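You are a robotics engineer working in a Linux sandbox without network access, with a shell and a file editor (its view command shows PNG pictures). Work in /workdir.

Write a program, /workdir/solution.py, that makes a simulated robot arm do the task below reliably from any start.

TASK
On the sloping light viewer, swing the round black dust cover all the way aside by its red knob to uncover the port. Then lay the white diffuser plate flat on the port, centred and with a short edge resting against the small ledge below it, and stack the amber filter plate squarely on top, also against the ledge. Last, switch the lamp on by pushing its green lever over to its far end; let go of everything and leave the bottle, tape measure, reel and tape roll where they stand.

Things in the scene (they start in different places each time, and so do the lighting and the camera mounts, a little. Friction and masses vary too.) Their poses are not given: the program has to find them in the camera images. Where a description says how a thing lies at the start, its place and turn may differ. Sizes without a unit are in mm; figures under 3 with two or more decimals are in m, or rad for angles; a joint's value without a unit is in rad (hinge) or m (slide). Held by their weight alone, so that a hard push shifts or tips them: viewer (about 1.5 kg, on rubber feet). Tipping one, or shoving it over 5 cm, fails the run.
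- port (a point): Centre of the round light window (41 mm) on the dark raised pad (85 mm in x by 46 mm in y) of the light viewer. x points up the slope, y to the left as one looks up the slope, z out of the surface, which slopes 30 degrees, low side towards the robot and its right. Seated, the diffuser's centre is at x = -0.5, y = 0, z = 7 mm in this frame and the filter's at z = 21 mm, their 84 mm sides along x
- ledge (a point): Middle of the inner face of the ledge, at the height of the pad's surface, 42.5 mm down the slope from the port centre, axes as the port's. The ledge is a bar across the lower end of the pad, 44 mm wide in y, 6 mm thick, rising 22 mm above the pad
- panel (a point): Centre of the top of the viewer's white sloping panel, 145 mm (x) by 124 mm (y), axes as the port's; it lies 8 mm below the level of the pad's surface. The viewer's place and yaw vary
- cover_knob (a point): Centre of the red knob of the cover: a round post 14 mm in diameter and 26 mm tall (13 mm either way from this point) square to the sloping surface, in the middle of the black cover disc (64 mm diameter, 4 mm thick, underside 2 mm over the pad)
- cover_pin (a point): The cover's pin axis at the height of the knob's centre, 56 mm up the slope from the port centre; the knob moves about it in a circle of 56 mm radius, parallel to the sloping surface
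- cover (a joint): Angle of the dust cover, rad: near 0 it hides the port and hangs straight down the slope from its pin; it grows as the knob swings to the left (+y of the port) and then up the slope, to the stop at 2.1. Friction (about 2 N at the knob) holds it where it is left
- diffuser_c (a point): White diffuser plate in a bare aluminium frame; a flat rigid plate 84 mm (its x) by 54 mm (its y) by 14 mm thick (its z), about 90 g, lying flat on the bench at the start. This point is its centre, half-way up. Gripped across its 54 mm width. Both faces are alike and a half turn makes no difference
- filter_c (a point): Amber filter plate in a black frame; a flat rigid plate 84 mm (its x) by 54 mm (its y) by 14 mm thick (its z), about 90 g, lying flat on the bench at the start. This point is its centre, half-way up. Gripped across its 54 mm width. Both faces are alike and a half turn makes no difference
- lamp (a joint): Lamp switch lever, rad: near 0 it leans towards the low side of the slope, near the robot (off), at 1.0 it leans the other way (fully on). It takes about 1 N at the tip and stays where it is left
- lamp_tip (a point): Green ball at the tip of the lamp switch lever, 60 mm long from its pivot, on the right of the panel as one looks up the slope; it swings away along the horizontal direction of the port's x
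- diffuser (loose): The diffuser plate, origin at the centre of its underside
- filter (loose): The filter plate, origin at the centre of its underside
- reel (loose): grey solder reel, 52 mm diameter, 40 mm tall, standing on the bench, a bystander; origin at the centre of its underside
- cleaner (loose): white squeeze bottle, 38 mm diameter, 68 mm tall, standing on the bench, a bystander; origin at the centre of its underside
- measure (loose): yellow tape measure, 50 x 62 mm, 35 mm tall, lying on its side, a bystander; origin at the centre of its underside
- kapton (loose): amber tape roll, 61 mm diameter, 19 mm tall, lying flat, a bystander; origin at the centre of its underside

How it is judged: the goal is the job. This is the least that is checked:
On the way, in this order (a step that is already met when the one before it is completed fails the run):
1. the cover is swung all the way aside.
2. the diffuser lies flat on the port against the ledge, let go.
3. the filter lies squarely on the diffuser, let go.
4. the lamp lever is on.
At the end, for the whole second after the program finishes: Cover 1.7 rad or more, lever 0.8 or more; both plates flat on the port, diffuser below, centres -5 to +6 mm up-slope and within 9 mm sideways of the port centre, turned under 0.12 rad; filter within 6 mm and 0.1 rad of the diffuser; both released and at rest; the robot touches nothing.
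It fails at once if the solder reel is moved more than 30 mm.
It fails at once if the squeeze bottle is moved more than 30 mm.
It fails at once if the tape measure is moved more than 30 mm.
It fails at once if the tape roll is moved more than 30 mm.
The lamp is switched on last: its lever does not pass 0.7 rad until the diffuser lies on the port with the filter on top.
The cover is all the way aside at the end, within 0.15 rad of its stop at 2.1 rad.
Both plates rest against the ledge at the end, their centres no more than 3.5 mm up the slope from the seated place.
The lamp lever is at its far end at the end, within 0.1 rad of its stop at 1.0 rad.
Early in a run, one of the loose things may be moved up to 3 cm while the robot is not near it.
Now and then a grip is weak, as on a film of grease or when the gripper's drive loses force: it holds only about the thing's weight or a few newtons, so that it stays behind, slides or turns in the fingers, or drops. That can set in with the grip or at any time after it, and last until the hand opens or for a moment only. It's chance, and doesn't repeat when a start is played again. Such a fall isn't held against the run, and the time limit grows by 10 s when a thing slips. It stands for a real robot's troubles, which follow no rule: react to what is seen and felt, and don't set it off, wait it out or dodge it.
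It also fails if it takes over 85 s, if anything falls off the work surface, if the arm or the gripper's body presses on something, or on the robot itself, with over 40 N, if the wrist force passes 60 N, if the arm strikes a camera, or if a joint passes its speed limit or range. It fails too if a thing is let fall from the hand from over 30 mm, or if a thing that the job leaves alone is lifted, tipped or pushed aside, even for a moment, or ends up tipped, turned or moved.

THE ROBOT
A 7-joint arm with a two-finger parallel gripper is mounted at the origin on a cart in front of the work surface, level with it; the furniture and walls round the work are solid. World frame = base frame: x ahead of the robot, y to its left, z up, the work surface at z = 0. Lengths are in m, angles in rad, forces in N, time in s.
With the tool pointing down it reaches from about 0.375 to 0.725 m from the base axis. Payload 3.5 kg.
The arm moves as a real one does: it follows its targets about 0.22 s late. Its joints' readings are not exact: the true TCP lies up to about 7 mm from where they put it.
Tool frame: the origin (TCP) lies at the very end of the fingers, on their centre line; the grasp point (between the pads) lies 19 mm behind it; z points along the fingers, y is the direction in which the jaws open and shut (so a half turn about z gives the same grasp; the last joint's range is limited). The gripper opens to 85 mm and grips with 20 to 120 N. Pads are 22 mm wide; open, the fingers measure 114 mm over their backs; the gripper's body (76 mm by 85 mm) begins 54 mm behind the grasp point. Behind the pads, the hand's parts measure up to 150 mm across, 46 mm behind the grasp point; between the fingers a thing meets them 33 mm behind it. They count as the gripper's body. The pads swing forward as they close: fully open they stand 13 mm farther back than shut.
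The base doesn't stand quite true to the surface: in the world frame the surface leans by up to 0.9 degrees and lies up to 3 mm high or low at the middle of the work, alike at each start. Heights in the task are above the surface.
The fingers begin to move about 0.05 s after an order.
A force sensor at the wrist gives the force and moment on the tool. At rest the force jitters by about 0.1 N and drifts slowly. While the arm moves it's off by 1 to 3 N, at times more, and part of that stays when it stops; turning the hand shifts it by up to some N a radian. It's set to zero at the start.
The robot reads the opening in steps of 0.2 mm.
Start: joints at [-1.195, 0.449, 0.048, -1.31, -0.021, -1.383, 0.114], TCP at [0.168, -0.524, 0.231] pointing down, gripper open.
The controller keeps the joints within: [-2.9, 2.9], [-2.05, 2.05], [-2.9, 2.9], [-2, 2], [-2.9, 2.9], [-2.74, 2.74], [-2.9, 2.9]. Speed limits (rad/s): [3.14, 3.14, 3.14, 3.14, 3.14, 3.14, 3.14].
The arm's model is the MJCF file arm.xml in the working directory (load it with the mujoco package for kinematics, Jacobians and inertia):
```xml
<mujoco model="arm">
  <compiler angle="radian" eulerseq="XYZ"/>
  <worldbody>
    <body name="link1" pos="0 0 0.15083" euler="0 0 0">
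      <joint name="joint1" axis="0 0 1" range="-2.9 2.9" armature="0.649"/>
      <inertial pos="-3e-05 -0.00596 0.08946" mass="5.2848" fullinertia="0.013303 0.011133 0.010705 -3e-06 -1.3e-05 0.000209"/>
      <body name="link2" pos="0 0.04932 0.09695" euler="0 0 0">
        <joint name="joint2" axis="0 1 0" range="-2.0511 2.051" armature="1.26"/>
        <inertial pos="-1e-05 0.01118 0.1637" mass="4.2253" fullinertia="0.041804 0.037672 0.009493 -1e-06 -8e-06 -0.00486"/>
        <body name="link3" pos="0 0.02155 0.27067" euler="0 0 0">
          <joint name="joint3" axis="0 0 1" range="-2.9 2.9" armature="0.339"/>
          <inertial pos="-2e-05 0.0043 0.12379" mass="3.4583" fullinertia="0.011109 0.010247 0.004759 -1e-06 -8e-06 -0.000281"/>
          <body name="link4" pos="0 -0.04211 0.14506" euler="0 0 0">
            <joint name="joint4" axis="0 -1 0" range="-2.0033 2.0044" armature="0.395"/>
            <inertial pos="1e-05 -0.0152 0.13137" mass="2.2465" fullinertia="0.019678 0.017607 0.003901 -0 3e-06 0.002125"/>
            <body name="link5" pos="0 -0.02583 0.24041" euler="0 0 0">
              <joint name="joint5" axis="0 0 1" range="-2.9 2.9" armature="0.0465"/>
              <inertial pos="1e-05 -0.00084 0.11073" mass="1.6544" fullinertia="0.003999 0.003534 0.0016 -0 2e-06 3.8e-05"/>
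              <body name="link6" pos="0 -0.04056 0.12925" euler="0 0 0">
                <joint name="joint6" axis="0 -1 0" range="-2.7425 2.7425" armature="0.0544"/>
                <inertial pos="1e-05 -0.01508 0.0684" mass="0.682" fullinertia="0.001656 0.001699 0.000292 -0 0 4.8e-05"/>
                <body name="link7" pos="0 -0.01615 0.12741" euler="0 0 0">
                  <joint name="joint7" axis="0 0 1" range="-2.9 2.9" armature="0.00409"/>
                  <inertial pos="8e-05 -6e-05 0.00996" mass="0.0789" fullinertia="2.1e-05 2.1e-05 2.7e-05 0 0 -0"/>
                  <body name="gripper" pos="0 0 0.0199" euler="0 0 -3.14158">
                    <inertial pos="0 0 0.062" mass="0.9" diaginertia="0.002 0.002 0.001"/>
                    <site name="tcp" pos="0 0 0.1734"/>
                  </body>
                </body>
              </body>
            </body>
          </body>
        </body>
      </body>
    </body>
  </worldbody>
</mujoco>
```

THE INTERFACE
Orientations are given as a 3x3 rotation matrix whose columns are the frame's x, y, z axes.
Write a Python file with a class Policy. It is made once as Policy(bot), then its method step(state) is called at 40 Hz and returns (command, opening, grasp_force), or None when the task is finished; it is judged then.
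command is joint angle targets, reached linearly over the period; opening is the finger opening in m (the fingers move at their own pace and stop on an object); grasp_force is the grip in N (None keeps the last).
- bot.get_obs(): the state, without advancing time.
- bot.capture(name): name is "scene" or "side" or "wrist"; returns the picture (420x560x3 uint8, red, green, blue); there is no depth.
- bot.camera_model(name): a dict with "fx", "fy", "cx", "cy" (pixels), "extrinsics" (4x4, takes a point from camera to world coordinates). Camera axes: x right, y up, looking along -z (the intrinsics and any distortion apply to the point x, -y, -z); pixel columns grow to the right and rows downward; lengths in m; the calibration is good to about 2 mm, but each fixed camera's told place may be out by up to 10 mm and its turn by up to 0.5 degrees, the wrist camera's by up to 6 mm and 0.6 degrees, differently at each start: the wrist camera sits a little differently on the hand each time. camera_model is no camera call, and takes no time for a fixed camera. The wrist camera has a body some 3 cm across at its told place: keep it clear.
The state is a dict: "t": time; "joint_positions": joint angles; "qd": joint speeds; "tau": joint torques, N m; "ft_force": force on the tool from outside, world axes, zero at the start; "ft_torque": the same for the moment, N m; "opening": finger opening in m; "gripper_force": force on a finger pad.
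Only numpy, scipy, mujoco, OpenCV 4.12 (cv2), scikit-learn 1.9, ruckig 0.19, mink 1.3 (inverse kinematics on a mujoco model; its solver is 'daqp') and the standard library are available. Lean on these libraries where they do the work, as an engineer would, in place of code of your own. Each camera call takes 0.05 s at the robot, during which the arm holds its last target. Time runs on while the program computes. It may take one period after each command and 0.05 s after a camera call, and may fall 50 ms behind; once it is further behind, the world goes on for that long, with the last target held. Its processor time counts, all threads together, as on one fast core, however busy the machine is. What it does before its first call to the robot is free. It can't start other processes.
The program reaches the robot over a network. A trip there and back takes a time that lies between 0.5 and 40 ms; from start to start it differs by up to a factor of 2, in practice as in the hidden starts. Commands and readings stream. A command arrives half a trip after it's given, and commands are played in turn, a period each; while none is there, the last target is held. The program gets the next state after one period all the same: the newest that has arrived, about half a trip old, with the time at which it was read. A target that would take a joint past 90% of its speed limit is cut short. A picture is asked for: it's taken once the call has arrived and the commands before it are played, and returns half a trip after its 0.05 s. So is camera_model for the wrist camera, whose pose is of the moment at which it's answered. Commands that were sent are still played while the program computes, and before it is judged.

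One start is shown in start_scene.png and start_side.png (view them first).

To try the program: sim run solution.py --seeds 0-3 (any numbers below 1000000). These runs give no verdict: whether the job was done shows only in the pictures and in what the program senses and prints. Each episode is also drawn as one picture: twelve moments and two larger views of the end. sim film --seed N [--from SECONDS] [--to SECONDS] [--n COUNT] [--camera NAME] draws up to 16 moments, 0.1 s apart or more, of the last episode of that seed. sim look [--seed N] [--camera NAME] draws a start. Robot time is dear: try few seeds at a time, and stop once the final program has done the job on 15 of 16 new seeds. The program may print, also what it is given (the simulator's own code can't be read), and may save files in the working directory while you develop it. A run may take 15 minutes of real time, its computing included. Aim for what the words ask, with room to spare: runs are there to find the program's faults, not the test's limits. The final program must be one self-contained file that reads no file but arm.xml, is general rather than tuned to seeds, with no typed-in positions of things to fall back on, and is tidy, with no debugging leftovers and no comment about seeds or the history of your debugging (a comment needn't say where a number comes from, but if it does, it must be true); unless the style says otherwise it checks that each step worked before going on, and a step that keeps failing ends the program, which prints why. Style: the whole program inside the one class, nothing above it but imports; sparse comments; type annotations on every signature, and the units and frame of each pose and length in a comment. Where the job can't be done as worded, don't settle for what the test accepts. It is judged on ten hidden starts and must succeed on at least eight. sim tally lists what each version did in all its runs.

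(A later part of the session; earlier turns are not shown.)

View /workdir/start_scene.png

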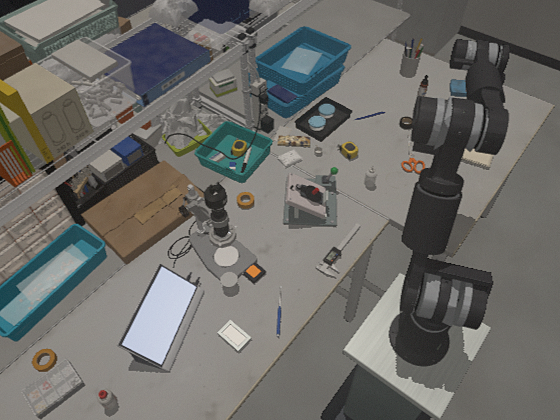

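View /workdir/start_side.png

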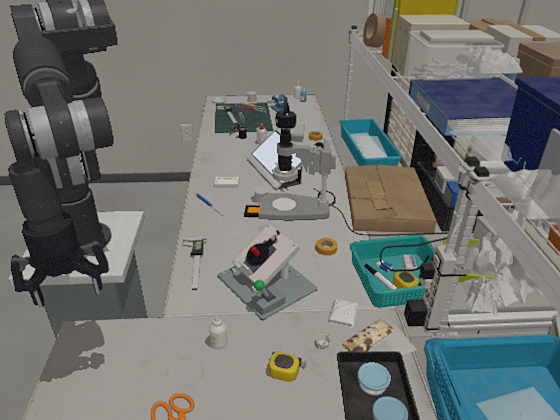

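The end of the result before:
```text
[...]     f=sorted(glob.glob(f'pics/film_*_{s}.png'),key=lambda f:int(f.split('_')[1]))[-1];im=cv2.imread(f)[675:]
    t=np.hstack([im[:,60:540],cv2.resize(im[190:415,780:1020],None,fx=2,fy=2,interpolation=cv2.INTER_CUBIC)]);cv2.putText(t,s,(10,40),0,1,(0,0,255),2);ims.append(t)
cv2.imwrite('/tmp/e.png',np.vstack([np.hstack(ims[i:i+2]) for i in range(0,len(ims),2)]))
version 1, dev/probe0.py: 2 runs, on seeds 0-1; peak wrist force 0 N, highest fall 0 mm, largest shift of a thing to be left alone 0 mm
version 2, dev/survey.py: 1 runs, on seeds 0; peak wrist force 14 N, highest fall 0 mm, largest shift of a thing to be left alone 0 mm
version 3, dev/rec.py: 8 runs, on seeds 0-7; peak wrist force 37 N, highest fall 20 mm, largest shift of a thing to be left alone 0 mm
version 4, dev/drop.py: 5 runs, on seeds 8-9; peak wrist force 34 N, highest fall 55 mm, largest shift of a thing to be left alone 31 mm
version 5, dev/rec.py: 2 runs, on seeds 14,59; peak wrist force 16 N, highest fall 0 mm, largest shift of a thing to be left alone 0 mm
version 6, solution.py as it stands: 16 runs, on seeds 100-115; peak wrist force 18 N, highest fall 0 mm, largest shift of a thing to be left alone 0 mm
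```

```bash
cd /workdir && sed -n 263,662p solution.py
```

```bash
cd /workdir && cat > dev/cov.py <<'E'
import sys;sys.path[:0]=['/workdir','/workdir/dev']
import rec
class Policy(rec.Policy):
    def _job(s):
        yield from s._find_viewer()
        yield from s._open_cover()
E
sim run dev/cov.py --seeds 110,114,115
```

```text
    def _straddle(self, plate: np.ndarray) -> Steps:
        """Lowers the open fingers about a plate (world pose, m); True if they get far enough down to grip it.

        If something beside the plate is in the way it settles for less depth, or tries nearer an end.
        """
        self.opening = self.JAWS_PLATE
        middle = self._grasp(plate)
        for along in (0.0, 0.022, -0.022):  # tool frame, m
            grasp = middle @ self._shift(along, 0, 0)
            above = grasp @ self._shift(0, 0, -0.020)
            yield from self._travel(above, grasp)
            yield from self._settle()
            if not (yield from self._probe(grasp, 0.025, 6.0)):
                return True
            if np.linalg.norm(self._here()[:3, 3] - grasp[:3, 3]) < 0.0045:
                yield from self._move(self._here() @ self._shift(0, 0, -0.0025), 0.02)  # the pads advance as they close
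                yield from self._settle()
                return True
            yield from self._move(above, 0.08)
        return False

    def _close(self) -> Steps:
        """Closes the fingers; True if they stop on a plate's width."""
        self.opening = 0.0
        widths = deque(maxlen=6)
        for _ in range(60):
            yield
            widths.append(self.state["opening"])
            if len(widths) == widths.maxlen and np.ptp(widths) < 0.0005 and widths[-1] < self.JAWS_PLATE - 0.004:
                break
        self.holding = abs(widths[-1] - self.PLATE[1]) < 0.004
        return self.holding

    def _release(self) -> Steps:
        self.holding = False
        self.opening = self.JAWS_PLATE
        for _ in range(40):
            yield
            if self.state["opening"] > self.JAWS_PLATE - 0.004:
                break
        yield from self._move(self._here() @ self._shift(0, 0, -0.030), 0.12)
        self.opening = self.JAWS_WIDE

    def _check_hold(self, name: str, expected: np.ndarray, slide: float, tilt: float) -> Steps:
        """The held plate's pose (tool frame, m); None if it has sunk by slide (m) or tilted by tilt (rad)."""
        shot = yield from self._look()
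        plate, support = self._fit_plate(shot, name, shot.tool @ expected, 0.001, 20)
        if support < 0.5:
            return None
        held = np.linalg.inv(shot.tool) @ plate
        change = np.linalg.inv(expected) @ held
        return held if abs(change[2, 3]) < slide and change[2, 2] > np.cos(tilt) else None

    def _over_seat(self, seat: np.ndarray, held: np.ndarray, up_slope: float, height: float) -> np.ndarray:
        """Tool pose (world, m) that holds the plate (tool frame) off its seat (port frame) by these lengths (m)."""
        return self.port @ seat @ self._shift(up_slope, 0, height) @ np.linalg.inv(held)

    def _carry(self, seat: np.ndarray, held: np.ndarray) -> Steps:
        """Brings the held plate (tool frame, m) over its seat (port frame, m), just higher than the ledge."""
        goal = self._over_seat(seat, held, 0.005, 0.029 + self.PLATE[2] - seat[2, 3])  # tool pose, world, m
        lifted = self._here()
        lifted[2, 3] = max(0.060, lifted[2, 3] + 0.025)  # above the reel, m
        yield from self._move(lifted, 0.2)
        x, y, _ = self._apply(np.linalg.inv(self._level()), lifted[:3, 3])  # port frame turned level, m
        if np.hypot(x, y) < 0.17 or y < 0.1:
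            yield from self._travel(goal)
        else:  # low over the bench, and in from the side below the parked cover
            via = self._apply(self._level(), np.array([[0.0, 0.16, 0.038], [-0.015, 0.07, 0.038]]))
            yield from self._move(goal, 0.35, list(via), self._solve(goal))

    def _lay(self, seat: np.ndarray, held: np.ndarray) -> Steps:
        """Feels for the ledge, then for the seat (port frame, m), with the held plate (tool frame, m)."""
        underside = seat[2, 3] - self.PLATE[2]  # port frame, m
        height = max(0.010 - underside, 0.005)  # clear of the cover's hub, yet below the top of the ledge, m
        yield from self._move(self._over_seat(seat, held, 0.004, height), 0.08)
        yield from self._settle()
        felt = yield from self._probe(self._over_seat(seat, held, -0.003, height), 0.006, 2.5)
        touch = np.linalg.inv(self.port @ seat) @ self._here() @ held  # plate pose, seat frame, m
        ledge = touch[0, 3] if felt else 0.0  # plate centre up the slope from its seat, m
        yield from self._move(self._over_seat(seat, held, ledge + 0.0015, 0.004), 0.025)
        yield from self._settle()
        yield from self._probe(self._over_seat(seat, held, ledge + 0.0015, -0.003), 0.006, 2.5)
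        touch = np.linalg.inv(self.port @ seat) @ self._here() @ held
        yield from self._probe(self._over_seat(seat, held, ledge - 0.0005, touch[2, 3] + 0.0004), 0.006, 3.0)

    def _find_plate(self, name: str, last: np.ndarray | None) -> Steps:
        """World pose (m) of a plate, sought first under the tool pose (world, m) it was last held in."""
        for view, radius in self._views(name, last):
            for guess in (yield from self._survey(name, view, radius)):
                plate = yield from self._inspect(name, guess, 0.001)
                if plate is not None:
                    return plate
        raise self.Failure(f"the {name} is nowhere to be seen")

    def _views(self, name: str, last: np.ndarray | None) -> Iterator[tuple[np.ndarray, float]]:
        """Tool poses (world, m) under which a plate may lie, likeliest first, each with a radius (m) to search."""
        if last is not None:
            yield last, 0.15
        bench = self._shift(0.45, 0, self.PLATE[2])  # amid the reach, at the height of a plate's top, world, m
        for camera in ("scene", "side"):
            found = self._search(self._shoot(camera), name, bench, 0.48, 0.003)
            grasps = [self._grasp(pose) for pose in found[:5] if np.linalg.norm(pose[:2, 3] - self.port[:2, 3]) > 0.09]
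            yield from [(grasp, 0.08) for grasp in grasps if grasp is not None][:2]
        yield self._port_view(), 0.15

    def _survey(self, name: str, view: np.ndarray, radius: float) -> Steps:
        """Likely world poses (m) of a plate within radius (m) of a tool pose (world, m), seen from high above."""
        spot = view[:2, 3] * max(1.0, 0.39 / np.linalg.norm(view[:2, 3]))  # within the upright hand's reach
        low = self._shift(*spot, 0) @ self._turn(z=self._yaw(view)) @ self.FLIP
        yield from self._travel(self._shift(0, 0, self.CLEAR_HEIGHT) @ low, None if self._solve(low) is None else low)
        shot = yield from self._look()
        planes = [self._shift(*spot, self.PLATE[2])]
        if np.linalg.norm(spot - self.port[:2, 3]) < radius + 0.05:
            planes += [self.port @ self._shift(-0.03, 0.02, z) for z in (0.010, 0.028)]
        fits = []
        for plane in planes:
            for pose in self._search(shot, name, plane, radius, 0.002)[:2]:
                fits.append(self._fit_plate(shot, name, pose, 0.001, 12))
                if fits[-1][1] > 0.9:
                    return [fits[-1][0]]
        return [pose for pose, support in sorted(fits, key=lambda fit: -fit[1]) if support > 0.45][:2]

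    def _inspect(self, name: str, guess: np.ndarray, depth: float) -> Steps:
        """World pose (m) of the plate near a guessed one, from close above it; None if it is not there.

        depth (m) is the doubt about its height.
        """
        grasp = self._grasp(guess)
        for _ in range(3):
            if grasp is None:
                break
            yield from self._travel(grasp @ self._shift(0, 0, -0.060), grasp)
            shot = yield from self._look()
            fits = [self._fit_plate(shot, name, guess, depth, 20)]
            if fits[0][1] < 0.8:
                fits += [self._fit_plate(shot, name, pose, 0.001, 20)
                         for pose in self._search(shot, name, guess, 0.05, 0.002)[:1]]
            guess, support = max(fits, key=lambda fit: fit[1])
            if support < 0.5:
                break
            grasp = self._grasp(guess)
            if grasp is not None:
                change = np.linalg.inv(shot.tool) @ grasp
                if np.hypot(*change[:2, 3]) < 0.025 and change[0, 0] > np.cos(0.25):
                    return guess
        return None

    # ---- motion ----

    def _fk(self, q: np.ndarray) -> np.ndarray:
        """World pose (m) of the tool."""
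        self.arm.update(q)
        return self.arm.get_transform_frame_to_world("tcp", "site").as_matrix()

    def _here(self) -> np.ndarray:
        """World pose (m) of the tool as commanded."""
        return self._fk(self.q)

    def _ik(self, pose: np.ndarray, q: np.ndarray, rounds: int = 30, damping: float = 1e-5) -> np.ndarray:
        """Joint angles near q for a tool pose (world, m)."""
        self.arm.update(q)
        self.aim.set_target(mink.SE3.from_matrix(pose))
        for _ in range(rounds):
            change = mink.solve_ik(self.arm, [self.aim], 1.0, "daqp", damping=damping, limits=self.limits)
            size = np.abs(change).max()
            self.arm.integrate_inplace(change, min(1.0, 0.2 / max(size, 1e-9)))
            if size < 1e-5:
                break
        return self.arm.q

    def _reaches(self, q: np.ndarray, pose: np.ndarray, slack: float = 3e-4) -> bool:
        """Whether the joint angles put the tool at the pose (world, m), within slack (m and rad)."""
        return np.allclose(self._fk(q), pose, atol=slack)

    def _solve(self, pose: np.ndarray) -> np.ndarray | None:
        """Joint angles for a tool pose (world, m), None if out of reach.

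        The posture depends on the pose alone, so the joints' errors repeat from visit to visit.
        """
        bearing = np.arctan2(pose[1, 3], pose[0, 3])
        roll = (bearing - self._yaw(pose) + 3.25) % (2 * np.pi) - 3.25
        for seed in (roll, roll - np.copysign(2 * np.pi, roll)):
            q = self._ik(pose, np.array([bearing, 0.45, 0.0, -1.5, 0.0, -1.1, np.clip(seed, -2.8, 2.8)]))
            if self._reaches(q, pose):
                return q
        return None

    def _tick(self) -> Steps:
        yield
        if self.holding and self.state["opening"] < self.PLATE[1] - 0.008:
            raise self.Slip

    def _settle(self, stop: Callable[[], bool] = lambda: False) -> Steps:
        """Waits for the arm to catch up with its target; True if stopped first."""
        for _ in range(32):
            yield from self._tick()
            if stop():
                return True
            lag = np.abs(self._fk(self.state["joint_positions"]) - self._here())
            if lag[:3, 3].max() < 0.0005 and lag.max() < 0.003 and np.abs(self.state["qd"]).max() < 0.02:
                break
        return False

    def _follow(self, knots: Sequence[np.ndarray], duration: float, ramp: float,
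                stop: Callable[[], bool] = lambda: False) -> Steps:
        """Runs through evenly spaced joint angles in duration (s) plus ramp (s); True if stopped first."""
        path = CubicSpline(np.linspace(0, 1, len(knots)), knots)
        rate = 1 / max(duration, (np.abs(path(np.linspace(0, 1, 50), 1)) / self.JOINT_SPEEDS).max(), 0.05)
        limits = ruckig.InputParameter(1)
        limits.target_position = [1.0]
        limits.max_velocity, limits.max_acceleration, limits.max_jerk = [rate], [rate / ramp], [4 * rate / ramp**2]
        timing = ruckig.Trajectory(1)
        ruckig.Ruckig(1).calculate(limits, timing)
        for time in np.arange(self.PERIOD, timing.duration + self.PERIOD, self.PERIOD):
            self.q = path(timing.at_time(min(time, timing.duration))[0][0])
            yield from self._tick()
            if stop():
                return True
        return False

    def _move(self, goal: np.ndarray, speed: float, via: Sequence[np.ndarray] = (), end: np.ndarray | None = None,
              stop: Callable[[], bool] = lambda: False) -> Steps:
        """Moves the tool to a pose (world, m) at up to speed (m/s), rounding the via points (world, m).

        end is the posture to arrive in, by default the nearest. True if stopped first.
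        """
        end = self._ik(goal, self.q) if end is None else end
        if not self._reaches(end, goal, 3e-3):
            raise self.Failure(f"the tool cannot reach {np.round(goal[:3, 3], 3)}")
        corners = np.array([self._here()[:3, 3], *via, goal[:3, 3]])
        order = min(2, len(corners) - 1)
        breaks = np.r_[[0] * order, np.linspace(0, 1, len(corners) - order + 1), [1] * order]
        points = BSpline(breaks, corners, order)(np.linspace(0, 1, 200))
        lengths = np.r_[0, np.cumsum(np.linalg.norm(np.diff(points, axis=0), axis=1) + 1e-9)]
        knots = np.linspace(self.q, end, 13 if via else 4)
        for q, length in zip(knots[1:-1], np.linspace(0, lengths[-1], len(knots))[1:]):
            pose = self._fk(q)
            pose[:3, 3] = [np.interp(length, lengths, column) for column in points.T]
            q[:] = self._ik(pose, q, 3, 3e-3)
        return (yield from self._follow(knots, lengths[-1] / speed, np.clip(1.3 * speed, 0.08, 0.45), stop))

    def _travel(self, goal: np.ndarray, work: np.ndarray | None = None) -> Steps:
        """Moves the tool to a pose (world, m), over everything unless it is near.

        It arrives in a posture from which it can go on to the work pose (world, m).
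        """
        work = goal if work is None else work
        start = self._here()
        offset = np.linalg.inv(goal) @ start
        if np.hypot(*offset[:2, 3]) < 0.05 and offset[0, 0] > np.cos(0.6):
            posture = self._ik(work, self.q)
            if self._reaches(posture, work):
                yield from self._move(goal, 0.25, end=self._ik(goal, posture))
                return
        posture = self._solve(work)
        if posture is None:
            raise self.Failure(f"the tool cannot reach {np.round(work[:3, 3], 3)}")
        height = self.CLEAR_HEIGHT + 0.02 * self.holding
        via = [np.array([*pose[:2, 3], max(pose[2, 3], height)]) for pose in (start, goal)]
        yield from self._move(goal, 0.4, via, self._ik(goal, posture))

    def _guard(self, force: float, way: np.ndarray | None = None) -> Callable[[], bool]:
        """A test of whether the tool meets this much more force (N) than now, against a way (world) if given."""
        rest = np.mean(self.forces, axis=0)

        def blocked() -> bool:
            extra = (self.forces[-1] + self.forces[-2]) / 2 - rest
            if way is None:
                return np.linalg.norm(extra) > force
            return -extra @ way > force * np.linalg.norm(way) or np.linalg.norm(extra) > force + 8.0

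        return blocked

    def _halt(self) -> Steps:
        """Takes the target back to where the arm is."""
        self.q = np.array(self.state["joint_positions"])
        yield from self._tick()

    def _probe(self, goal: np.ndarray, speed: float, force: float) -> Steps:
        """Moves straight towards a tool pose (world, m) and halts, True, if held back by this force (N)."""
        blocked = self._guard(force, goal[:3, 3] - self._here()[:3, 3])
        if (yield from self._move(goal, speed, stop=blocked)) or (yield from self._settle(blocked)):
            yield from self._halt()
            return True
        return False

    # ---- geometry ----

    @staticmethod
    def _shift(x: float, y: float, z: float) -> np.ndarray:
        """Translation by x, y, z (m) in the frame it is appended to."""
        pose = np.eye(4)
        pose[:3, 3] = x, y, z
        return pose

    @staticmethod
    def _turn(x: float = 0.0, y: float = 0.0, z: float = 0.0) -> np.ndarray:
        """Rotation by the vector x, y, z (rad) in the frame it is appended to."""
        pose = np.eye(4)
        pose[:3, :3] = cv2.Rodrigues(np.array([x, y, z], float))[0]
        return pose

    @staticmethod
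    def _apply(pose: np.ndarray, points: np.ndarray) -> np.ndarray:
        """Points (m) taken from the pose's own frame to its parent frame."""
        return points @ pose[:3, :3].T + pose[:3, 3]

    @staticmethod
    def _yaw(pose: np.ndarray) -> float:
        return float(np.arctan2(pose[1, 0], pose[0, 0]))

    @staticmethod
    def _setback(opening: float) -> float:
        """How far (m) the fingertips stand behind the TCP at this opening (m)."""
        return 0.0569 - float(np.sqrt(0.05715**2 - (opening / 2 - 0.0057) ** 2))

    def _level(self) -> np.ndarray:
        """World pose (m) of the port frame turned level."""
        return self.port @ self._turn(y=self.SLOPE)

    def _knob(self, angle: float) -> np.ndarray:
        """World pose (m) of the knob's centre at this cover angle; x points at the pin, y along its way."""
        pin = self.port @ self._shift(self.COVER_ARM, 0, 0.019)
        return pin @ self._turn(z=-angle) @ self._shift(-self.COVER_ARM, 0, 0)

    def _ball(self, angle: float) -> np.ndarray:
        """World pose (m) of the lever's ball at this angle; z points up, y along its way."""
        lean = angle - self.LEVER_STOP / 2
        pivot = self._level() @ self._shift(*self.LEVER_PIVOT) @ self._turn(z=-np.pi / 2)
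        return pivot @ self._shift(0, self.LEVER_ARM * np.sin(lean), self.LEVER_ARM * np.cos(lean))

    # ---- vision ----

    def _look(self) -> Steps:
        yield from self._settle()
        return self._shoot("wrist")

    def _shoot(self, name: str) -> Shot:
        """Takes a picture; for the wrist camera the arm must be at rest."""
        rgb = self.bot.capture(name)
        state = self.bot.get_obs()
        tool = self._fk(state["joint_positions"])
        model = self.cameras[name]
        lens = np.array([[model["fx"], 0, -model["cx"]], [0, -model["fy"], -model["cy"]], [0, 0, -1]])
        eye = tool @ self.mount if name == "wrist" else model["extrinsics"]
        shot = self.Shot(rgb, np.ones(rgb.shape[:2], np.uint8), lens, eye, tool)
        if name == "wrist":
            half, back = state["opening"] / 2, self._setback(state["opening"])
            tips = np.array([[0.011, -half, -back], [0.011, half, -back]])  # tool frame, m
            (left, top), (right, _) = self._project(shot, self._apply(tool, tips)).astype(int)
            shot.free[top - 4:] = 0
            shot.free[:top + 88, left + 7:right - 6] = 1  # between the fingers, down to the palm, pixels
        return shot

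    @staticmethod
    def _project(shot: Shot, points: np.ndarray) -> np.ndarray:
        """Pixels of world points (m)."""
        pixels = (points - shot.eye[:3, 3]) @ shot.eye[:3, :3] @ shot.lens.T
        return pixels[..., :2] / pixels[..., 2:]

    @staticmethod
    def _homography(shot: Shot, plane: np.ndarray) -> np.ndarray:
        """Takes x, y (m) on the z = 0 plane of a world pose to pixels."""
        return shot.lens @ (np.linalg.inv(shot.eye) @ plane)[:3, [0, 1, 3]]

    @staticmethod
    def _sample(image: np.ndarray, pixels: np.ndarray) -> np.ndarray:
        grid = pixels.astype(np.float32).reshape(len(pixels), -1, 2)
        return cv2.remap(image, grid, None, cv2.INTER_LINEAR).reshape(pixels.shape[:-1])

    def _blobs(self, shot: Shot, colour: str, plane: np.ndarray) -> list[np.ndarray]:
        """Where red or green patches of a handle's size lie on a plane (world pose): x, y in its frame, m."""
        r, g, b = cv2.split(shot.rgb.astype(np.float32))
        if colour == "red":
            mask = (r > 1.4 * np.maximum(g, b) + 10) & (np.abs(g - b) < 0.3 * (r - g))
        else:
            mask = g > 1.4 * np.maximum(r, b) + 6
        _, _, stats, centres = cv2.connectedComponentsWithStats(mask.astype(np.uint8))
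        to_plane = np.linalg.inv(self._homography(shot, plane))
        found = []
        for pixels, centre in zip(stats[1:, cv2.CC_STAT_AREA], centres[1:]):
            x, y, w = to_plane @ np.append(centre, 1.0)
            if 7e-5 < pixels / (w * shot.lens[0, 0]) ** 2 < 1.2e-3:  # apparent area, m^2
                found.append(np.array([x, y]) / w)
        return found

    def _cover_angle(self, shot: Shot) -> float | None:
        """Angle (rad) of the cover; None if the knob is not seen on its circle."""
        for x, y in self._blobs(shot, "red", self.port @ self._shift(self.COVER_ARM, 0, 0.021)):
            if abs(np.hypot(x, y) - self.COVER_ARM) < 0.008:
                return float(np.arctan2(y, -x))
        return None

    def _lever_angle(self, shot: Shot) -> float | None:
        """Angle (rad) of the lever; None if the ball is not seen on its way."""
        for x, y in self._blobs(shot, "green", self._ball(0.0)):
            if abs(x) < 0.008 and -0.01 < y < 0.07:
                return float(np.arcsin(y / self.LEVER_ARM - np.sin(self.LEVER_STOP / 2)) + self.LEVER_STOP / 2)
        return None
```

```text
seed 110: ran (12.31 s, 0.19 s of it while the program computed)
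  peaks (forces smoothed over 0.04 s; joint_speed as a share of its limit): {'wrist_N': 15.08, 'joint_speed': 0.33}
  printed:
       probe t=4.1-5.0 v=0.04 hit=True went 23.4 of 27.0
     11.0 s: giving up: the cover is not seen at its stop
       data/r_2248567.pkl mount [ 3.83 -1.49  5.08] port [ 594.44 -153.03   80.23] 0.69 supports [0.99, 0, 0.91, 0.89, 0, 0, 0, 0]
seed 114: ran (20.17 s, 0.39 s of it while the program computed)
  peaks (forces smoothed over 0.04 s; joint_speed as a share of its limit): {'wrist_N': 4.59, 'joint_speed': 0.66}
  printed:
       probe t=4.0-5.6 v=0.04 hit=False went 27.0 of 27.0
       probe t=9.3-10.8 v=0.004 hit=False went 5.0 of 5.0
     18.9 s: giving up: the cover is not seen at its stop
       data/r_2248761.pkl mount [ 2.25 -1.32 -1.29] port [ 547.97 -172.96   79.57] 0.75 supports [1.0, 0, 0.93, 0.95, 0, 0, 0, 0]
seed 115: ran (9.23 s, 0.23 s of it while the program computed)
  peaks (forces smoothed over 0.04 s; joint_speed as a share of its limit): {'wrist_N': 2.23, 'joint_speed': 0.42}
  printed:
      7.9 s: giving up: the cover is not seen at its stop
       data/r_2248537.pkl mount [-2.1  -1.12 -4.45] port [ 503.33 -150.6    78.61] 0.8 supports [0.99, 0, 0.96, 0, 0, 0, 0, 0]
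seed 110 drawn, picture: /workdir/pics/film_37_110.png
seed 114 drawn, picture: /workdir/pics/film_37_114.png
seed 115 drawn, picture: /workdir/pics/film_37_115.png
3 run
```

```bash
cd /workdir && cat > /tmp/v.py <<'E'
import sys;sys.path[:0]=['/workdir/dev']
from off import *
P=Off();ims=[]
for f in ['r_2248567','r_2248761','r_2248537']:
    d=pickle.load(open(f'data/{f}.pkl','rb'))
    for i in (2,3,4):
        s=d['shots'][i];sh=P.Shot(*s['shot']);P.port=s['port']
        bl=P._blobs(sh,'red',P.port@P._shift(.056,0,.021))
        print(f,i,xyz(P.port),[(b*1e3).round(1) for b in bl],P._cover_angle(sh))
        r,g,b=cv2.split(sh.rgb.astype(np.float32));m=(r>1.4*np.maximum(g,b)+10)&(np.abs(g-b)<.3*(r-g))
        im=sh.rgb[...,::-1].copy()
        cs,_=cv2.findContours(m.astype(np.uint8),cv2.RETR_LIST,cv2.CHAIN_APPROX_NONE);cv2.drawContours(im,cs,-1,(255,255,0),1)
        ims.append(im)
sheet(ims,3)
E
python /tmp/v.py
```

View /tmp/m.png

```text
r_2248567 2 [ 589.633 -143.668   79.546    0.695   -0.524   -0.   ] [array([-58.3,   0.6])] 0.010657535543475094
r_2248567 3 [ 594.552 -152.853   80.121    0.689   -0.523    0.003] [array([-56.1,  10.9])] 0.19163888661630918
r_2248567 4 [ 594.435 -153.026   80.226    0.692   -0.523    0.002] [array([-83.1,   0.9])] None
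r_2248761 2 [ 540.914 -148.71    79.546    0.802   -0.524    0.   ] [array([-69.3, -12.2])] None
r_2248761 3 [ 548.181 -173.057   79.431    0.752   -0.523    0.025] [array([-56. ,  10.4])] 0.18318668563064786
r_2248761 4 [ 547.972 -172.957   79.569    0.751   -0.523    0.025] [array([-37.8,  -5.8])] None
r_2248537 2 [ 510.306 -157.58    79.546    0.801   -0.524   -0.   ] [array([-55.7,  20.1])] 0.34615659482689604
r_2248537 3 [ 503.335 -150.603   78.608    0.798   -0.524    0.002] [array([-73.6,   5.1])] None
r_2248537 4 [ 503.335 -150.603   78.608    0.798   -0.524    0.002] [array([-73.8,   4.8])] None
```

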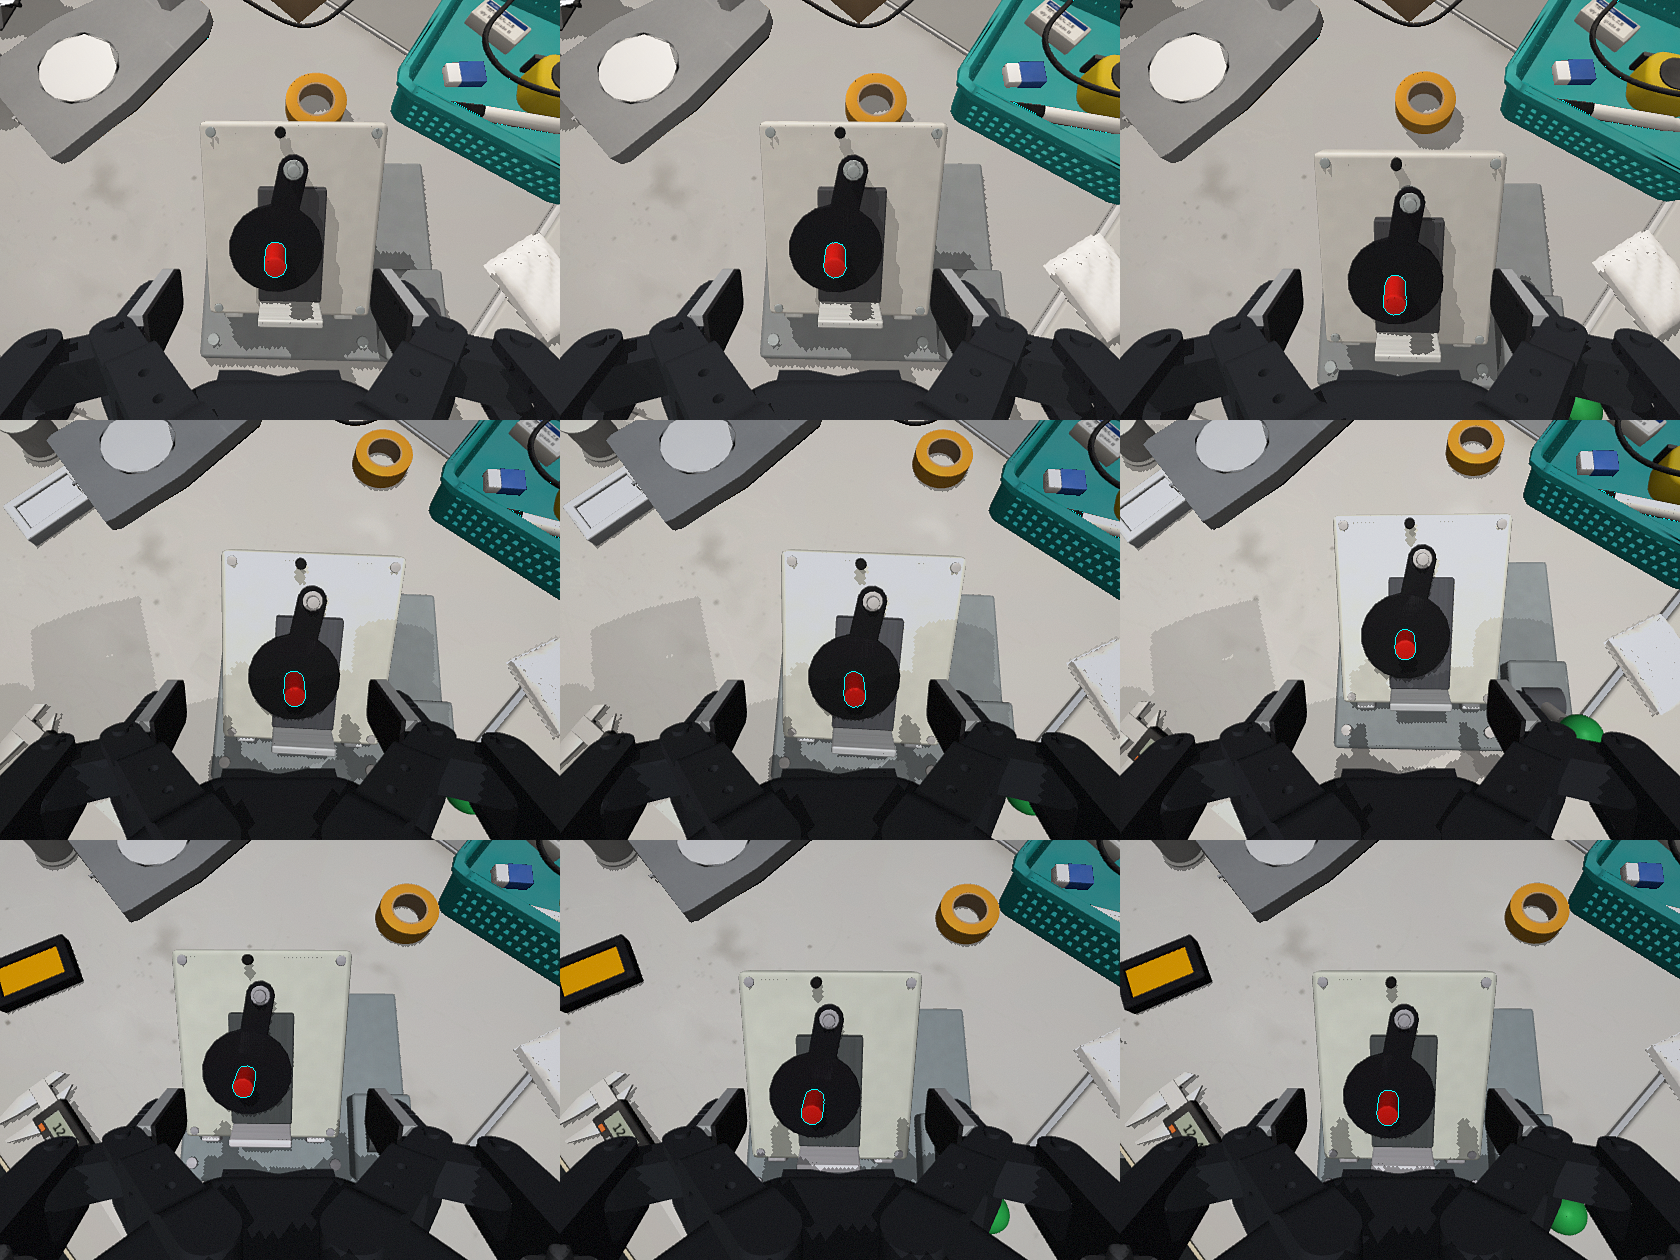

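```bash
cd /workdir && cat > /tmp/v.py <<'E'
import sys;sys.path[:0]=['/workdir/dev']
from off import *
P=Off();ims=[]
for f in sorted(glob.glob('data/r_*.pkl')):
    d=pickle.load(open(f,'rb'));S=d['shots']
    print(f,[(s['name'][0:2],round(s['t'],1)) for s in S][:14])
    out=[]
    for s in S:
        if s['name']=='scene':
            sh=P.Shot(*s['shot']);out.append((round(s['t'],1),[(b*1e3).round(0) for b in P._blobs(sh,'green',P._shift(0,0,.089)) if .3<b[0]<.7 and -.4<b[1]<0]))
    print('   ball',out, 'guess-refined',((S[2]['port']-S[3]['port'])[:3,3]*1e3).round(0))
d=pickle.load(open('data/r_2237557.pkl','rb'))
for i,s in enumerate(d['shots']):
    im=s['shot'][0][...,::-1].copy();cv2.putText(im,f"{i} {s['t']:.1f}",(5,20),0,.7,(0,0,255),2);ims.append(cv2.resize(im,None,fx=.7,fy=.7))
sheet(ims,5)
E
python /tmp/v.py
```

View /tmp/m.png

```text
data/r_2212025.pkl [('wr', 0.0), ('sc', 0.0), ('wr', 2.6), ('wr', 2.7), ('wr', 13.3), ('sc', 13.3), ('wr', 16.4), ('wr', 17.9), ('wr', 21.5), ('wr', 25.9), ('wr', 31.1), ('sc', 31.1), ('wr', 33.6), ('wr', 35.3)]
   ball [(0.0, [array([ 471., -263.])]), (13.3, []), (31.1, [])] guess-refined [-14.   7.   1.]
data/r_2214784.pkl [('wr', 0.0), ('sc', 0.0), ('wr', 2.7), ('wr', 2.9), ('wr', 13.4), ('sc', 13.4), ('wr', 16.5), ('wr', 18.2), ('wr', 21.9), ('wr', 25.6), ('wr', 31.4), ('sc', 31.4), ('wr', 34.5), ('wr', 36.4)]
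   ball [(0.0, [array([ 503., -286.])]), (13.4, [array([ 508., -282.])]), (31.4, [array([ 503., -282.])])] guess-refined [5. 9. 2.]
data/r_2214863.pkl [('wr', 0.0), ('sc', 0.0), ('wr', 2.6), ('wr', 2.8), ('wr', 13.6), ('sc', 13.6), ('wr', 16.4), ('wr', 18.1), ('wr', 21.8), ('wr', 25.6), ('wr', 31.0), ('sc', 31.0), ('wr', 34.2), ('wr', 35.9)]
   ball [(0.0, [array([ 524., -288.])]), (13.6, []), (31.0, [])] guess-refined [-15.  -4.   1.]
data/r_2215166.pkl [('wr', 0.0), ('sc', 0.0), ('wr', 2.8), ('wr', 3.0), ('wr', 13.7), ('sc', 13.7), ('wr', 16.2), ('wr', 18.0), ('wr', 21.7), ('wr', 25.2), ('wr', 31.5), ('wr', 35.1), ('wr', 39.0), ('wr', 41.4)]
   ball [(0.0, [array([ 591., -224.])]), (13.7, [array([ 594., -222.])])] guess-refined [-1. 20.  1.]
data/r_2220054.pkl [('wr', 0.0), ('sc', 0.0), ('wr', 2.6), ('wr', 2.8), ('wr', 13.5), ('sc', 13.5), ('wr', 16.2), ('wr', 17.9), ('wr', 21.3), ('wr', 25.0), ('wr', 32.0), ('sc', 32.0), ('wr', 34.7), ('wr', 36.3)]
   ball [(0.0, [array([ 535., -287.])]), (13.5, []), (32.0, [])] guess-refined [-1.  3.  1.]
data/r_2220078.pkl [('wr', 0.0), ('sc', 0.0), ('wr', 2.8), ('wr', 2.9), ('wr', 14.1), ('sc', 14.1), ('wr', 17.1), ('wr', 18.8), ('wr', 22.3), ('wr', 25.6), ('wr', 32.9), ('sc', 32.9), ('wr', 35.6), ('wr', 37.3)]
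   ball [(0.0, [array([ 511., -192.])]), (14.1, []), (32.9, [])] guess-refined [-13.  13.   1.]
data/r_2220133.pkl [('wr', 0.0), ('sc', 0.0), ('wr', 2.7), ('wr', 2.9), ('wr', 14.1), ('sc', 14.1), ('wr', 17.5), ('wr', 19.1), ('wr', 22.6), ('wr', 26.7), ('wr', 33.4), ('sc', 33.4), ('wr', 36.4), ('wr', 38.0)]
   ball [(0.0, [array([ 563., -242.])]), (14.1, []), (33.4, [])] guess-refined [11. 13.  2.]
data/r_2220293.pkl [('wr', 0.0), ('sc', 0.0), ('wr', 2.7), ('wr', 2.9), ('wr', 13.5), ('sc', 13.5), ('wr', 16.0), ('wr', 17.8), ('wr', 21.3), ('wr', 24.0), ('wr', 31.4), ('sc', 31.4), ('wr', 34.7), ('wr', 36.3)]
   ball [(0.0, [array([ 531., -201.])]), (13.5, []), (31.4, [])] guess-refined [-10.  14.   0.]
data/r_2223735.pkl [('wr', 0.0), ('sc', 0.0), ('wr', 2.7), ('wr', 2.9), ('wr', 13.1), ('sc', 13.1), ('wr', 15.5), ('wr', 17.1), ('wr', 20.8), ('wr', 25.0), ('wr', 28.4), ('wr', 31.8), ('wr', 34.7), ('wr', 41.8)]
   ball [(0.0, [array([ 545., -213.])]), (13.1, [array([ 551., -210.])]), (41.8, [array([ 544., -208.])])] guess-refined [14. -3.  1.]
data/r_2231873.pkl [('wr', 0.0), ('sc', 0.0), ('wr', 2.7), ('wr', 2.9), ('wr', 12.8), ('sc', 12.8), ('wr', 16.8), ('wr', 18.5), ('wr', 21.9), ('wr', 26.2), ('wr', 33.4), ('sc', 33.4), ('wr', 36.8), ('wr', 38.4)]
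   ball [(0.0, [array([ 539., -240.])]), (12.8, [array([ 543., -237.])]), (33.4, [array([ 539., -238.])])] guess-refined [-3. 14.  1.]
data/r_2234732.pkl [('wr', 0.0), ('sc', 0.0), ('wr', 2.7), ('wr', 3.0), ('wr', 12.8), ('sc', 12.8), ('wr', 16.8), ('wr', 18.6), ('wr', 22.0), ('wr', 26.1), ('wr', 33.1), ('sc', 33.1), ('wr', 36.5), ('wr', 38.1)]
   ball [(0.0, [array([ 539., -240.])]), (12.8, [array([ 543., -238.])]), (33.1, [array([ 538., -237.])])] guess-refined [-3. 13.  1.]
data/r_2236876.pkl [('wr', 0.0), ('sc', 0.0), ('wr', 2.7), ('wr', 2.9), ('wr', 12.8), ('sc', 12.8), ('wr', 15.5), ('wr', 17.1), ('wr', 20.5), ('wr', 24.1), ('wr', 30.8), ('sc', 30.8), ('wr', 33.8), ('wr', 36.0)]
   ball [(0.0, [array([ 550., -302.])]), (12.8, [array([ 577., -302.])]), (30.8, [array([ 571., -302.])])] guess-refined [-35.   8.  -1.]
data/r_2237557.pkl [('wr', 0.0), ('sc', 0.0), ('wr', 2.7), ('wr', 2.9), ('wr', 12.4), ('sc', 12.4), ('wr', 15.0), ('wr', 17.2), ('wr', 21.6), ('wr', 25.1), ('wr', 31.8), ('sc', 31.8), ('wr', 35.3), ('wr', 36.9)]
   ball [(0.0, [array([ 528., -324.])]), (12.4, [array([ 527., -324.])]), (31.8, [array([ 522., -324.])])] guess-refined [ 4. 18.  4.]
data/r_2248537.pkl [('wr', 0.0), ('sc', 0.0), ('wr', 2.6), ('wr', 2.9), ('wr', 3.6), ('wr', 4.3), ('wr', 5.4), ('wr', 6.9)]
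   ball [(0.0, [array([ 534., -284.])])] guess-refined [ 7. -7.  1.]
data/r_2248567.pkl [('wr', 0.0), ('sc', 0.0), ('wr', 2.8), ('wr', 3.0), ('wr', 6.4), ('wr', 7.1), ('wr', 8.2), ('wr', 10.0)]
   ball [(0.0, [array([ 599., -270.])])] guess-refined [-5.  9. -1.]
data/r_2248761.pkl [('wr', 0.0), ('sc', 0.0), ('wr', 2.6), ('wr', 2.9), ('wr', 14.0), ('wr', 14.7), ('wr', 16.1), ('wr', 17.9)]
   ball [(0.0, [array([ 564., -273.])])] guess-refined [-7. 24.  0.]
```

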